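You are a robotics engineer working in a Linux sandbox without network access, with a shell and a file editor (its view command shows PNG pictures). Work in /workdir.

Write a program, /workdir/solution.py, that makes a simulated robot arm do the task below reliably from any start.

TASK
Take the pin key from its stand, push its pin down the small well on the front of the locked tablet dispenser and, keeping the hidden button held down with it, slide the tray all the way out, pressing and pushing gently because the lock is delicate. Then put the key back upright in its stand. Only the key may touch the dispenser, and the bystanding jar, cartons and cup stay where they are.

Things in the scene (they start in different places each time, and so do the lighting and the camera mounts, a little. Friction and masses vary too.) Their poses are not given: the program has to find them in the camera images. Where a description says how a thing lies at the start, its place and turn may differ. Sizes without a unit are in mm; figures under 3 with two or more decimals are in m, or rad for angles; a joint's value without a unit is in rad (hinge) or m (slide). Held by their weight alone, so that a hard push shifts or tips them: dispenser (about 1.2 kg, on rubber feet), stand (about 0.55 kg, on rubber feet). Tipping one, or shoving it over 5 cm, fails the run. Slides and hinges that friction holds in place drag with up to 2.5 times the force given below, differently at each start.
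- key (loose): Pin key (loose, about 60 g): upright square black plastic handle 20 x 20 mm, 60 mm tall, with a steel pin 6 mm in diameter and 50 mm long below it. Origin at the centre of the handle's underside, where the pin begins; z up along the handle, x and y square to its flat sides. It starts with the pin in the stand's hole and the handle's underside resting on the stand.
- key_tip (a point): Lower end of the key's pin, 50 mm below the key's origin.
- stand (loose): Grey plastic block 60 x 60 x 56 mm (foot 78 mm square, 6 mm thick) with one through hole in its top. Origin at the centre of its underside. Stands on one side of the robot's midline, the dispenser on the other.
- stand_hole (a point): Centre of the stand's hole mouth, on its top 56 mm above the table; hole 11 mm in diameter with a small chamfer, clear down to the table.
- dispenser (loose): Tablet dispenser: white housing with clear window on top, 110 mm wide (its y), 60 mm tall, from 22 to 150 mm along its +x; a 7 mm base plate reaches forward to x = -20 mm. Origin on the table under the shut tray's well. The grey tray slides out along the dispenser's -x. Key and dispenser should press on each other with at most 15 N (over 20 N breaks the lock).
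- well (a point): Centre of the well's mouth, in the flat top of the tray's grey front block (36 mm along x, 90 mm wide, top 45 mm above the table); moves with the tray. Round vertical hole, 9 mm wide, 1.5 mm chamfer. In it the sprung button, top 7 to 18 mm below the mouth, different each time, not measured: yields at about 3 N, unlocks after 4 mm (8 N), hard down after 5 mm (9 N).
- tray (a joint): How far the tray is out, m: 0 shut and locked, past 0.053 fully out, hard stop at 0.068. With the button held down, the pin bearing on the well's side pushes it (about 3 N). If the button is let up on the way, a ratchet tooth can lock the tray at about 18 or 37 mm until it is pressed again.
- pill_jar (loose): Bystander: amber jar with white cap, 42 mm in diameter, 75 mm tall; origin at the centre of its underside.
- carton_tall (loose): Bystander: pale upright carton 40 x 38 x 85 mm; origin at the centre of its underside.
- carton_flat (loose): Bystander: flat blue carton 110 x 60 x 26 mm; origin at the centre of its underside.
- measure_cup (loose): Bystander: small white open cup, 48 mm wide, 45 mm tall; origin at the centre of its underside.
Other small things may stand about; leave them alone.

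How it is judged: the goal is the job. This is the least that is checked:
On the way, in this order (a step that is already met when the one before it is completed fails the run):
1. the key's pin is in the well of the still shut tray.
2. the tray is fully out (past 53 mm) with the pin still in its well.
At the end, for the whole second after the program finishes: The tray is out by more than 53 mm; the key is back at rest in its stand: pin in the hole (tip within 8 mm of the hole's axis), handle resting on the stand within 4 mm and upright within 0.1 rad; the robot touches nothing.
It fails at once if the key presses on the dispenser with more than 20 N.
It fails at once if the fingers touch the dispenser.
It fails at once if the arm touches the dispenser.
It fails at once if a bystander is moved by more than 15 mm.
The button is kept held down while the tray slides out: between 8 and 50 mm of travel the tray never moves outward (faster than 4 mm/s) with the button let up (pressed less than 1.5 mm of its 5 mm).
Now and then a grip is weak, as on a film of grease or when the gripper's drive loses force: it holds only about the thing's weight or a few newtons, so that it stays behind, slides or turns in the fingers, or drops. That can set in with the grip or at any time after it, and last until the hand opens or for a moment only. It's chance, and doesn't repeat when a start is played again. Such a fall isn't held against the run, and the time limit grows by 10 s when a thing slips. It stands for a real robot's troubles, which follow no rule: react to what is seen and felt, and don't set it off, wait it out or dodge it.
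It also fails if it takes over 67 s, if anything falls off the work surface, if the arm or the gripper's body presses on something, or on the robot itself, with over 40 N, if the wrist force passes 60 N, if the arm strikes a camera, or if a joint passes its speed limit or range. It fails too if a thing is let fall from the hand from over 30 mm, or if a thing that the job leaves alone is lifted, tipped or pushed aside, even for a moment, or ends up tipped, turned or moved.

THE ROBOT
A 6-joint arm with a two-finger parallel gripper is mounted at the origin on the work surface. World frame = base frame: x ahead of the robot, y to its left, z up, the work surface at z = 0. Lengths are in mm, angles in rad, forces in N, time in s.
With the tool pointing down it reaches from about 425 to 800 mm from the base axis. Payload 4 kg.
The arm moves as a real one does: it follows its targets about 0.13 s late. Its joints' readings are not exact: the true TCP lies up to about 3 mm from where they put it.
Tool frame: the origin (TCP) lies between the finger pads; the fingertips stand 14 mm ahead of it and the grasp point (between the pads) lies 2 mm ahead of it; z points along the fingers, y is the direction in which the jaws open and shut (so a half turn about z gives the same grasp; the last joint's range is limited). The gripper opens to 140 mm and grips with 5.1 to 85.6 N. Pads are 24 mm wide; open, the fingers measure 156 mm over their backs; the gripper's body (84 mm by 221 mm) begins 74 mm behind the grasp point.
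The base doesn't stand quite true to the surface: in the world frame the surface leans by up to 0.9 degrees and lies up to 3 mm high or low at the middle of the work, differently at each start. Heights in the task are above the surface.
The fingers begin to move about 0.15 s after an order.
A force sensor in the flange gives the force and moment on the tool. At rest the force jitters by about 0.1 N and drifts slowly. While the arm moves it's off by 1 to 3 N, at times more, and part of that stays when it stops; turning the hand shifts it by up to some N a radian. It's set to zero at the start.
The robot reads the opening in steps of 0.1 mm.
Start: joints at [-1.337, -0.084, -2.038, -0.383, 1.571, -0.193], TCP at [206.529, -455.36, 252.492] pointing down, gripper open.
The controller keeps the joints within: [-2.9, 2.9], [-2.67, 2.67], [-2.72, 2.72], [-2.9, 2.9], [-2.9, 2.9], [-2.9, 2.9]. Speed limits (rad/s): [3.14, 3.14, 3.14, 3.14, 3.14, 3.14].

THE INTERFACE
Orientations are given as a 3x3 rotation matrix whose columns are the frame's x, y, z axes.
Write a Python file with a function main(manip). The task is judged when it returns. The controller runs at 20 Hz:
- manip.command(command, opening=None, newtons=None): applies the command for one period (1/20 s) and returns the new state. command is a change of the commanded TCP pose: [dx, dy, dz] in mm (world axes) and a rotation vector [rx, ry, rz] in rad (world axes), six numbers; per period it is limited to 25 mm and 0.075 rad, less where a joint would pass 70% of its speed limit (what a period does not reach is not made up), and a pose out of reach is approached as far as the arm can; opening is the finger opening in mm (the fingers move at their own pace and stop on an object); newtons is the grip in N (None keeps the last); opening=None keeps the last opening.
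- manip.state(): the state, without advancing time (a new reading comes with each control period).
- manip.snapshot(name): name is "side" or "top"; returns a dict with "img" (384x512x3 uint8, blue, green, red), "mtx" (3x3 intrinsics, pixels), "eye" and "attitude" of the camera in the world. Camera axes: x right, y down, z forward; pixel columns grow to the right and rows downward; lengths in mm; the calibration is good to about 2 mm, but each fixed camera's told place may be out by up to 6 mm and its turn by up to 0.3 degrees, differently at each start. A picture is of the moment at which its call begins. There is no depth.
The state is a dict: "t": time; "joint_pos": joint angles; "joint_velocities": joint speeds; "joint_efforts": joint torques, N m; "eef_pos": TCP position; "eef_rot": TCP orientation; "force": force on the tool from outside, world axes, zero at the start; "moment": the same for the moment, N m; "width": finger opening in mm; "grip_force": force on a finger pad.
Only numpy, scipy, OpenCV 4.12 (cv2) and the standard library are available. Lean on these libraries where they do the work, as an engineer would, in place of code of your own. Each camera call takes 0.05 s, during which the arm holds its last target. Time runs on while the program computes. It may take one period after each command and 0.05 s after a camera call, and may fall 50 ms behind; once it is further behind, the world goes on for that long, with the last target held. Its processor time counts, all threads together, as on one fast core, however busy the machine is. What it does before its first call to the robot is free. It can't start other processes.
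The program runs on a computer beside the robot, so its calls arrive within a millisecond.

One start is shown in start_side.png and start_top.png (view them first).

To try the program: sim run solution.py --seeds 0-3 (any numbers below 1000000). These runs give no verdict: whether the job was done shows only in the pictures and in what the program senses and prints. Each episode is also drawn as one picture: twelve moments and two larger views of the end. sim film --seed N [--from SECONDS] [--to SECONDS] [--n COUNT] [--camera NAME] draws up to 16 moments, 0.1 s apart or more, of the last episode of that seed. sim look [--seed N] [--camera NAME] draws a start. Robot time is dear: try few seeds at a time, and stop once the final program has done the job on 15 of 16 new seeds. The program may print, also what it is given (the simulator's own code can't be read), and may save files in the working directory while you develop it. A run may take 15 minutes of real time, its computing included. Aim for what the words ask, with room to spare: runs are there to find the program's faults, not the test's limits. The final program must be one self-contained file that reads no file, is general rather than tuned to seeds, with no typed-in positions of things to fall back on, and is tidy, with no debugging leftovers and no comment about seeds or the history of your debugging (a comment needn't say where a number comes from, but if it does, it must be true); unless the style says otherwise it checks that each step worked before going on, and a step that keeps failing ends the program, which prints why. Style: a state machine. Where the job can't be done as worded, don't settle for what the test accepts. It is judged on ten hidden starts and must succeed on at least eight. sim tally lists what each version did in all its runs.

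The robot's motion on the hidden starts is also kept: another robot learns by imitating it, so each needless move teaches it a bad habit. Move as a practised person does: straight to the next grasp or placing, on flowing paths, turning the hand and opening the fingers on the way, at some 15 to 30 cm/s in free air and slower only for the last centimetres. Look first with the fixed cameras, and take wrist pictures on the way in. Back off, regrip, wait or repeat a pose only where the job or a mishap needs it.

View /workdir/start_side.png

View /workdir/start_top.png

```bash
cd /workdir; ls -la; sim --help; sim run --help; sim look --help; sim film --help; nproc; python3 -V
```

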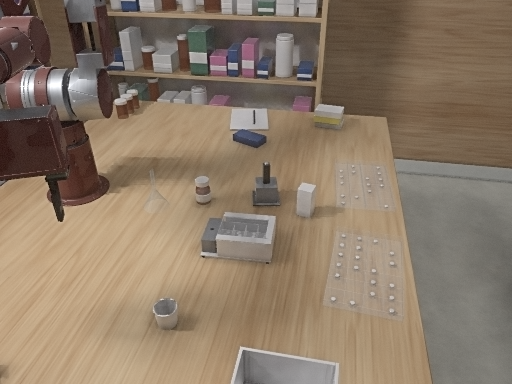

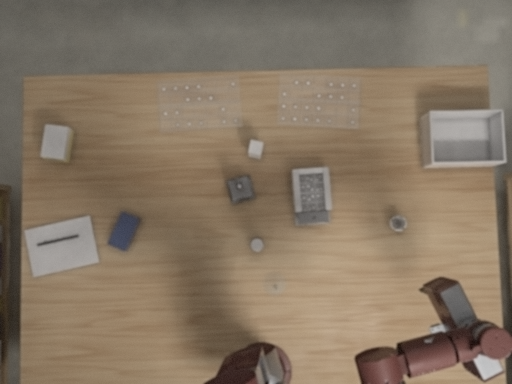

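```text
total 488
drwxr-xr-x  3 agent agent   4096 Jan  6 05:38 .
drwxr-xr-x 23 root  root    4096 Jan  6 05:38 ..
drwxr-xr-x  2 agent agent   4096 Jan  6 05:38 pics
-rw-r--r--  1 agent agent 257697 Jan  1  1970 start_side.png
-rw-r--r--  1 agent agent 226689 Jan  1  1970 start_top.png
usage: sim [-h] {run,look,film,tally} ...

positional arguments:
  {run,look,film,tally}

options:
  -h, --help            show this help message and exit
usage: sim run [-h] [--seeds SEEDS] [--film] program

positional arguments:
  program

options:
  -h, --help     show this help message and exit
  --seeds SEEDS
  --film
usage: sim look [-h] [--seed SEED] [--camera CAMERA]

options:
  -h, --help       show this help message and exit
  --seed SEED
  --camera CAMERA
usage: sim film [-h] [--seed SEED] [--from START] [--to STOP] [--n N]
                [--camera CAMERA]

options:
  -h, --help       show this help message and exit
  --seed SEED
  --from START
  --to STOP
  --n N
  --camera CAMERA
4
Python 3.13.15
```

```bash
cd /workdir; ls pics; mkdir -p d; cat > grab.py <<'E'
import numpy as np, pickle, time, glob
def main(manip):
    s=manip.state()
    out={'s':s}
    for n in ('top','side'):
        out[n]=[manip.snapshot(n) for i in range(3)]
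    k=len(glob.glob('d/g*.pkl'))
    pickle.dump(out,open('d/g%d_%d.pkl'%(k,int(time.time()*1000)%100000),'wb'))
    np.set_printoptions(precision=4,suppress=True)
    for n in ('top','side'):
        c=out[n][0]; print(n,c.keys(),c['mtx'],c['eye'],c['attitude'])
    print(s)
E
time sim run grab.py --seeds 0-1; ls d pics; sim tally
```

```text
seed 0: ran (1.6 s)
  peaks (forces smoothed over 0.04 s; joint_speed as a share of its limit): {'wrist_N': 0.07, 'joint_speed': 0.0}
  printed:
    top dict_keys(['img', 'mtx', 'eye', 'attitude']) [[465.8236   0.     255.1134]
     [  0.     465.8236 199.2667]
     [  0.       0.       1.    ]] [ 434.6507  -19.6858 1439.6603] [[-0.0074 -0.9967  0.0804]
     [-0.9999  0.0079  0.0063]
     [-0.0069 -0.0804 -0.9967]]
    side dict_keys(['img', 'mtx', 'eye', 'attitude']) [[423.3316   0.     250.4123]
     [  0.     423.3316 188.4581]
     [  0.       0.       1.    ]] [ 744.1775 -957.3529  664.1246] [[ 0.9777  0.1183 -0.1736]
     [ 0.2098 -0.5113  0.8334]
     [ 0.0099 -0.8512 -0.5247]]
    {'t': 0.0, 'joint_pos': array([-1.3374, -0.0838, -2.038 , -0.3785,  1.5708, -0.1925]), 'joint_velocities': array([-0.0002, -0.0005, -0.0007, -0.0004, -0.0014, -0.0003]), 'joint_efforts': array([ -0.1091, -25.703 ,  27.7895,  -6.1966,  -0.0139,   0.0172]), 'eef_pos': array([ 206.2898, -454.1577,  251.3529]), 'eef_rot': array([[ 0.4131, -0.9107, -0.0011],
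           [-0.9107, -0.4131,  0.0048],
           [-0.0048, -0.001 , -1.    ]]), 'force': array([0., 0., 0.]), 'moment': array([-0.0001, -0.0009,  0.0005]), 'grip_force': 0.0, 'width': 140.5}
seed 1: ran (1.6 s)
  peaks (forces smoothed over 0.04 s; joint_speed as a share of its limit): {'wrist_N': 0.07, 'joint_speed': 0.0}
  printed:
    top dict_keys(['img', 'mtx', 'eye', 'attitude']) [[465.8236   0.     255.1134]
     [  0.     465.8236 199.2667]
     [  0.       0.       1.    ]] [ 434.8971    4.1064 1459.3976] [[-0.0202 -0.9969  0.0762]
     [-0.9998  0.0203  0.0006]
     [-0.0022 -0.0762 -0.9971]]
    side dict_keys(['img', 'mtx', 'eye', 'attitude']) [[423.3316   0.     250.4123]
     [  0.     423.3316 188.4581]
     [  0.       0.       1.    ]] [ 752.058  -936.8837  681.9245] [[ 0.9809  0.0735 -0.1799]
     [ 0.1909 -0.538   0.8211]
     [-0.0364 -0.8397 -0.5418]]
    {'t': 0.0, 'joint_pos': array([-1.3376, -0.0838, -2.038 , -0.3786,  1.5708, -0.1925]), 'joint_velocities': array([-0.0013,  0.0001, -0.0002, -0.0003,  0.0005,  0.001 ]), 'joint_efforts': array([  0.3046, -25.952 ,  27.7502,  -6.1769,   0.0572,   0.0401]), 'eef_pos': array([ 206.2085, -454.2073,  251.3638]), 'eef_rot': array([[ 0.413 , -0.9107, -0.0012],
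           [-0.9107, -0.413 ,  0.0047],
           [-0.0048, -0.0009, -1.    ]]), 'force': array([0., 0., 0.]), 'moment': array([0.0101, 0.0067, 0.0038]), 'grip_force': 0.0, 'width': 140.5}
2 run
d:
g0_33677.pkl
g1_33814.pkl

pics:
version 1, grab.py: 2 runs, on seeds 0-1; peak wrist force 0 N, highest fall 0 mm, largest shift of a thing to be left alone 0 mm
The program as it stands hasn't run.

real	0m4.045s
user	0m0.026s
sys	0m0.000s
```

```bash
cd /workdir; cat > grab.py <<'E'
import numpy as np, pickle, time, glob
def main(manip):
    s=manip.state()
    out={'s':s}
    for n in ('top','side'):
        out[n]=[manip.snapshot(n) for i in range(3)]
    pickle.dump(out,open('d/g_%d.pkl'%(int(out['top'][0]['eye'][2]*1000)),'wb'))
    print(int(out['top'][0]['eye'][2]*1000))
E
rm d/*; sim run grab.py --seeds 0-11 | grep -v peaks | paste - - - ; ls d pics; sim look --seed 2; sim look --seed 2 --camera top; sim look --seed 2 --camera foo; ls . pics; python3 -c "import matplotlib; print(1)"; pip list 2>/dev/null
```

```text
seed 0: ran (1.6 s)	  printed:	    1439660
seed 1: ran (1.6 s)	  printed:	    1459397
seed 2: ran (1.6 s)	  printed:	    1462675
seed 3: ran (1.6 s)	  printed:	    1460391
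seed 4: ran (1.6 s)	  printed:	    1465538
seed 5: ran (1.6 s)	  printed:	    1448422
seed 6: ran (1.6 s)	  printed:	    1454785
seed 7: ran (1.6 s)	  printed:	    1442461
seed 8: ran (1.6 s)	  printed:	    1454188
seed 9: ran (1.6 s)	  printed:	    1463088
seed 10: ran (1.6 s)	  printed:	    1470661
seed 11: ran (1.6 s)	  printed:	    1465316
12 run		
d:
g_1439660.pkl
g_1442461.pkl
g_1448422.pkl
g_1454188.pkl
g_1454785.pkl
g_1459397.pkl
g_1460391.pkl
g_1462675.pkl
g_1463088.pkl
g_1465316.pkl
g_1465538.pkl
g_1470661.pkl

pics:
picture: /workdir/pics/look_1.png
picture: /workdir/pics/look_2.png
.:
d
grab.py
pics
start_side.png
start_top.png

pics:
look_1.png
look_2.png
refused: cameras: side, top
Traceback (most recent call last):
  File "<string>", line 1, in <module>
    import matplotlib; print(1)
    ^^^^^^^^^^^^^^^^^
ModuleNotFoundError: No module named 'matplotlib'
```

```bash
cd /workdir; cat > common.py <<'E'
import pickle,numpy as np,cv2
IDS=[1439660,1459397,1462675,1460391,1465538,1448422,1454785,1442461,1454188,1463088,1470661,1465316]
def load(s): return pickle.load(open('d/g_%d.pkl'%IDS[s],'rb'))
def proj(c,P):
    q=(np.asarray(P,float)-c['eye'])@c['attitude']
    return (q[...,:2]/q[...,2:])*c['mtx'][0,0]+c['mtx'][:2,2]
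def grid(ims,n):
    while len(ims)%n: ims.append(np.zeros_like(ims[0]))
    return np.vstack([np.hstack(ims[i:i+n]) for i in range(0,len(ims),n)])
E
python3 -c "
from common import *
for n in ('top','side'):
    cv2.imwrite('pics/all_%s.png'%n,grid([load(s)[n][0]['img'] for s in range(12)],4))
d=load(0)
for n in ('top','side'):
    print(np.std(d[n][0]['img'].astype(float)-d[n][1]['img'])/1.414, d[n][0]['eye']-d[n][1]['eye'])
print(cv2.imread('pics/look_1.png').shape)
"
```

View /workdir/pics/all_top.png

View /workdir/pics/all_side.png

```text
1.408644240535143 [0. 0. 0.]
1.794327339478074 [0. 0. 0.]
(384, 512, 3)
```

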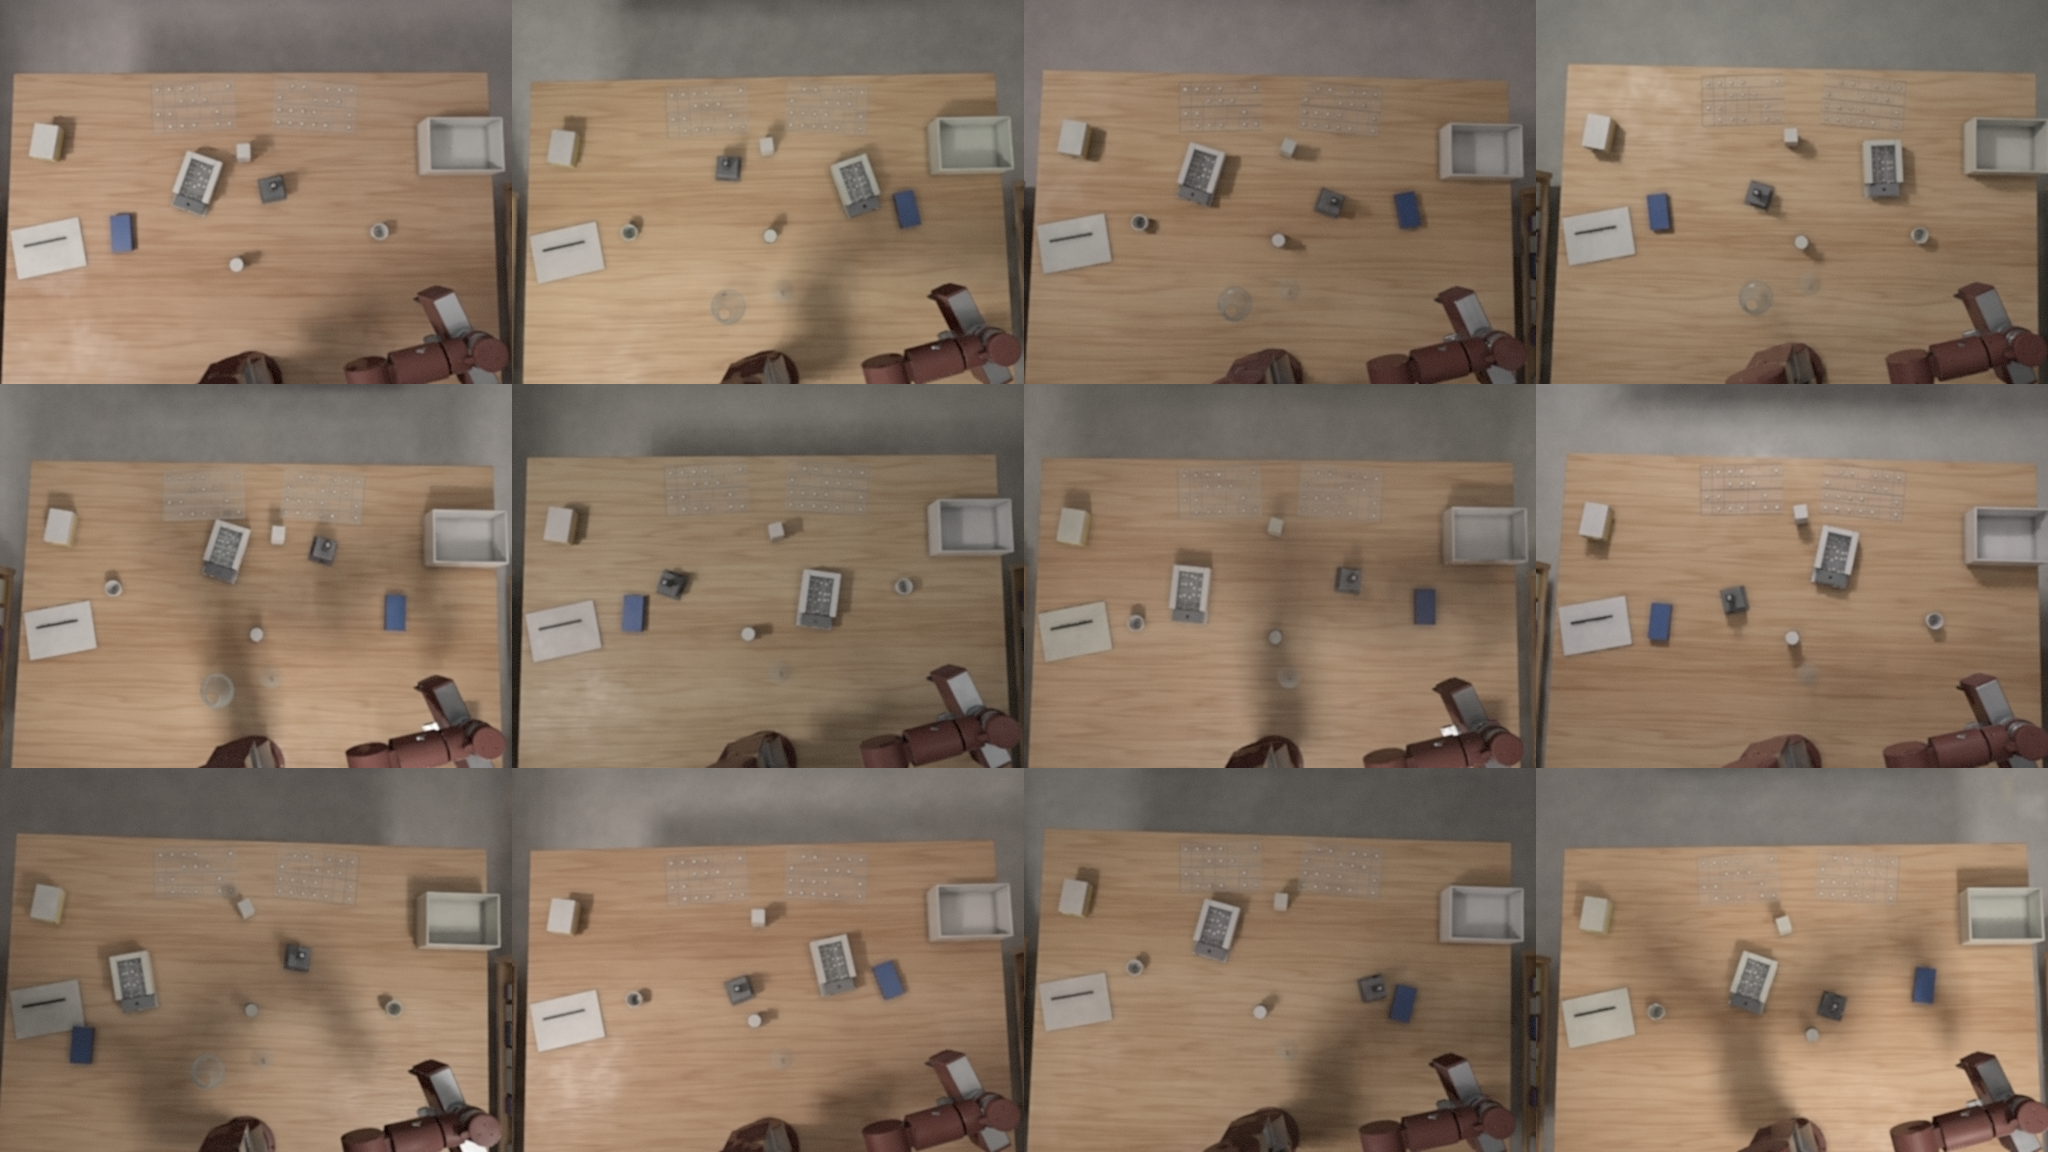

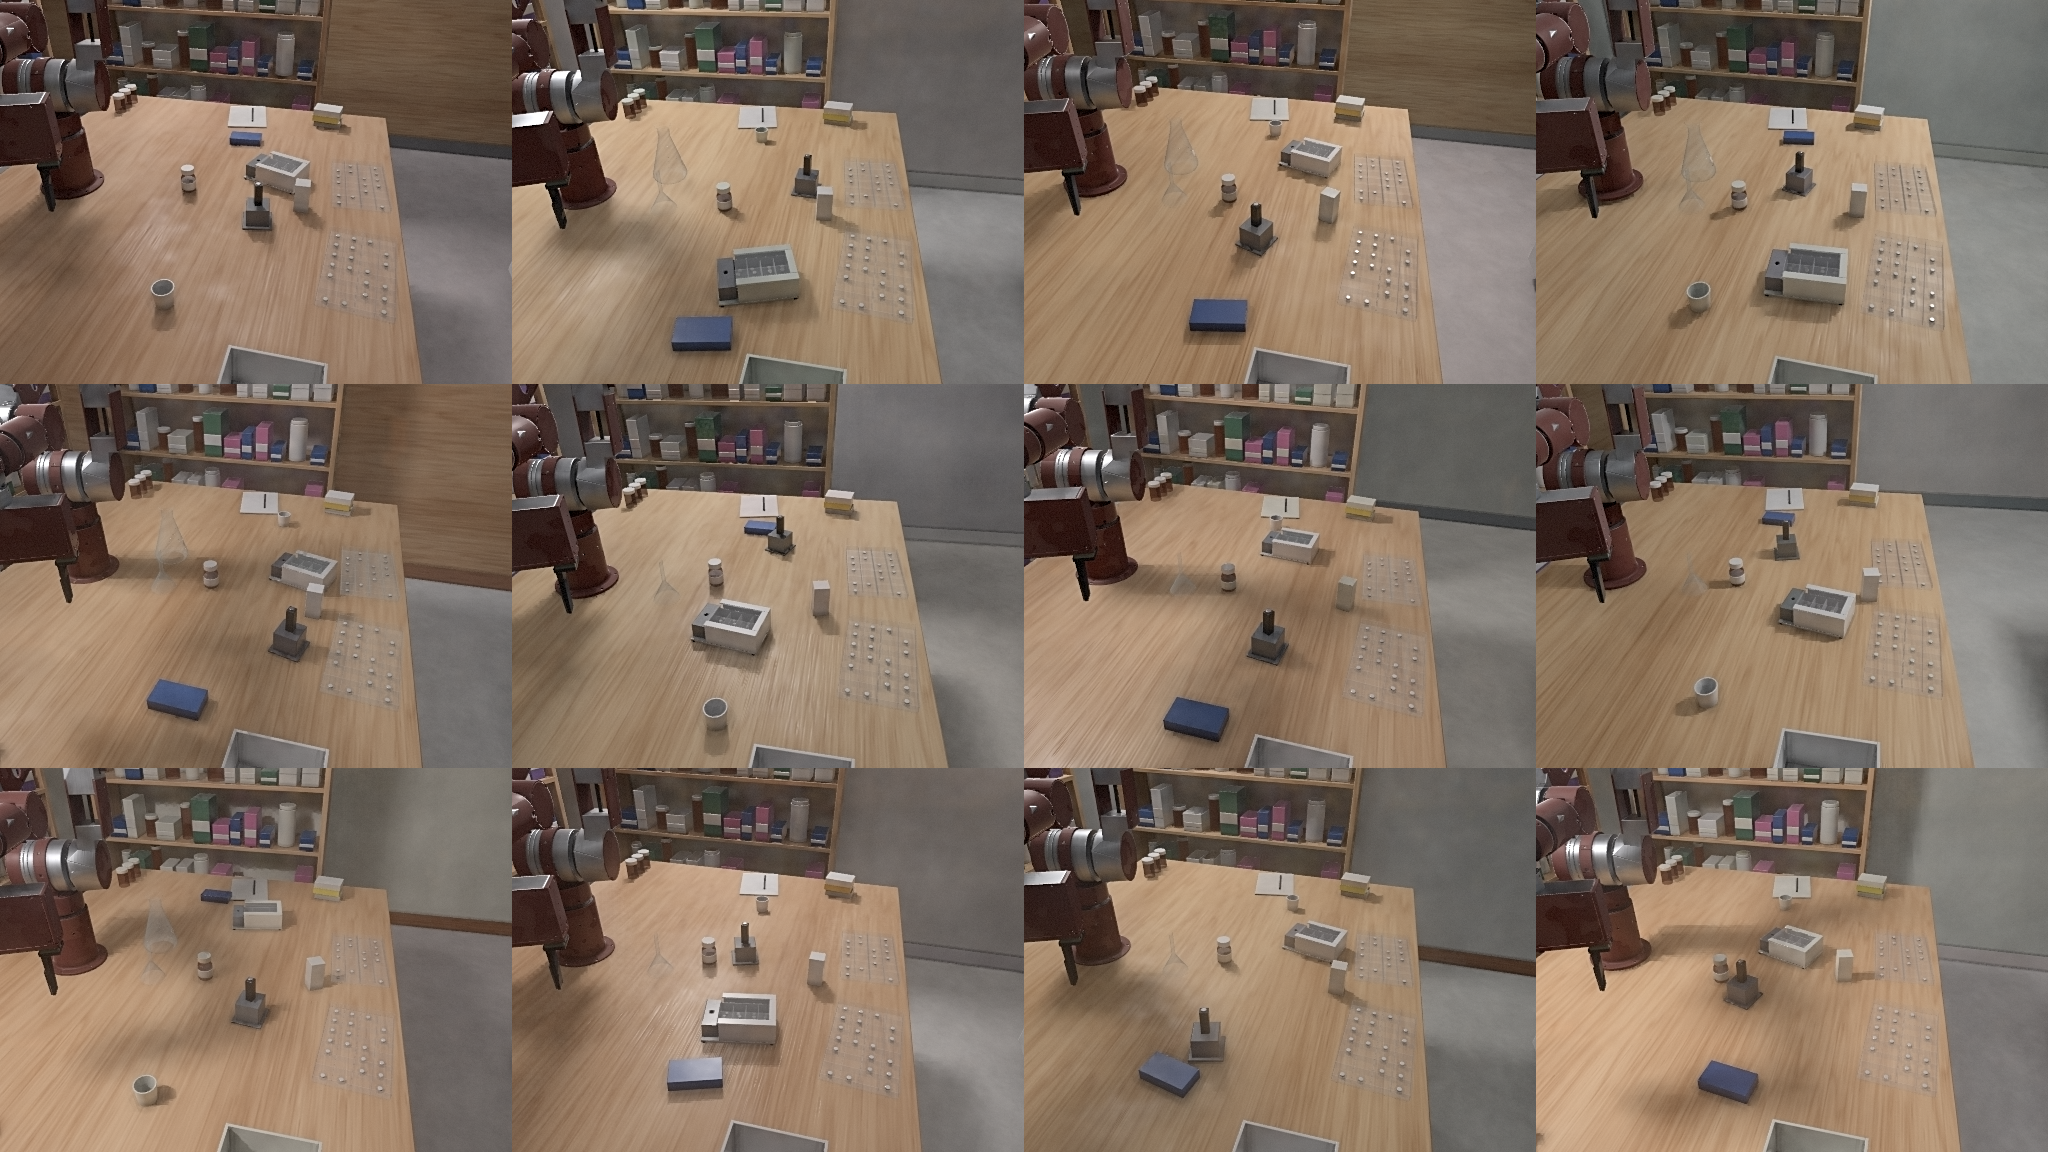

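```bash
cd /workdir; cat > z.py <<'E'
from common import *
T=[((197,183),(272,188)),((343,185),(216,167)),((177,174),(306,202)),((347,168),(224,195)),((226,168),(323,166)),((307,214),(160,200)),((167,210),(325,196)),((300,174),(198,216))]
S=[((277,172),(257,208)),((245,273),(295,177)),((287,157),(232,228)),((270,273),(263,175)),((303,187),(290,250)),((220,242),(268,152)),((267,160),(244,252)),((281,226),(250,158))]
def crop(im,c,r,k): return cv2.resize(im[c[1]-r:c[1]+r,c[0]-r:c[0]+r],(k,k),interpolation=cv2.INTER_CUBIC)
for j,nm in enumerate(('disp','stand')):
  ims=[]
  for n,L in (('top',T),('side',S)):
    for s in range(8):
        d=load(s); im=np.mean([c['img'] for c in d[n]],0)
        im=np.clip(255*(im/255)**0.75*1.1,0,255).astype(np.uint8)
        ims.append(crop(im,L[s][j],[[38,48],[22,32]][j][n=='side'],480))
  cv2.imwrite('pics/z_%s.png'%nm,grid(ims,4))
E
python3 z.py
```

View /workdir/pics/z_disp.png

View /workdir/pics/z_stand.png

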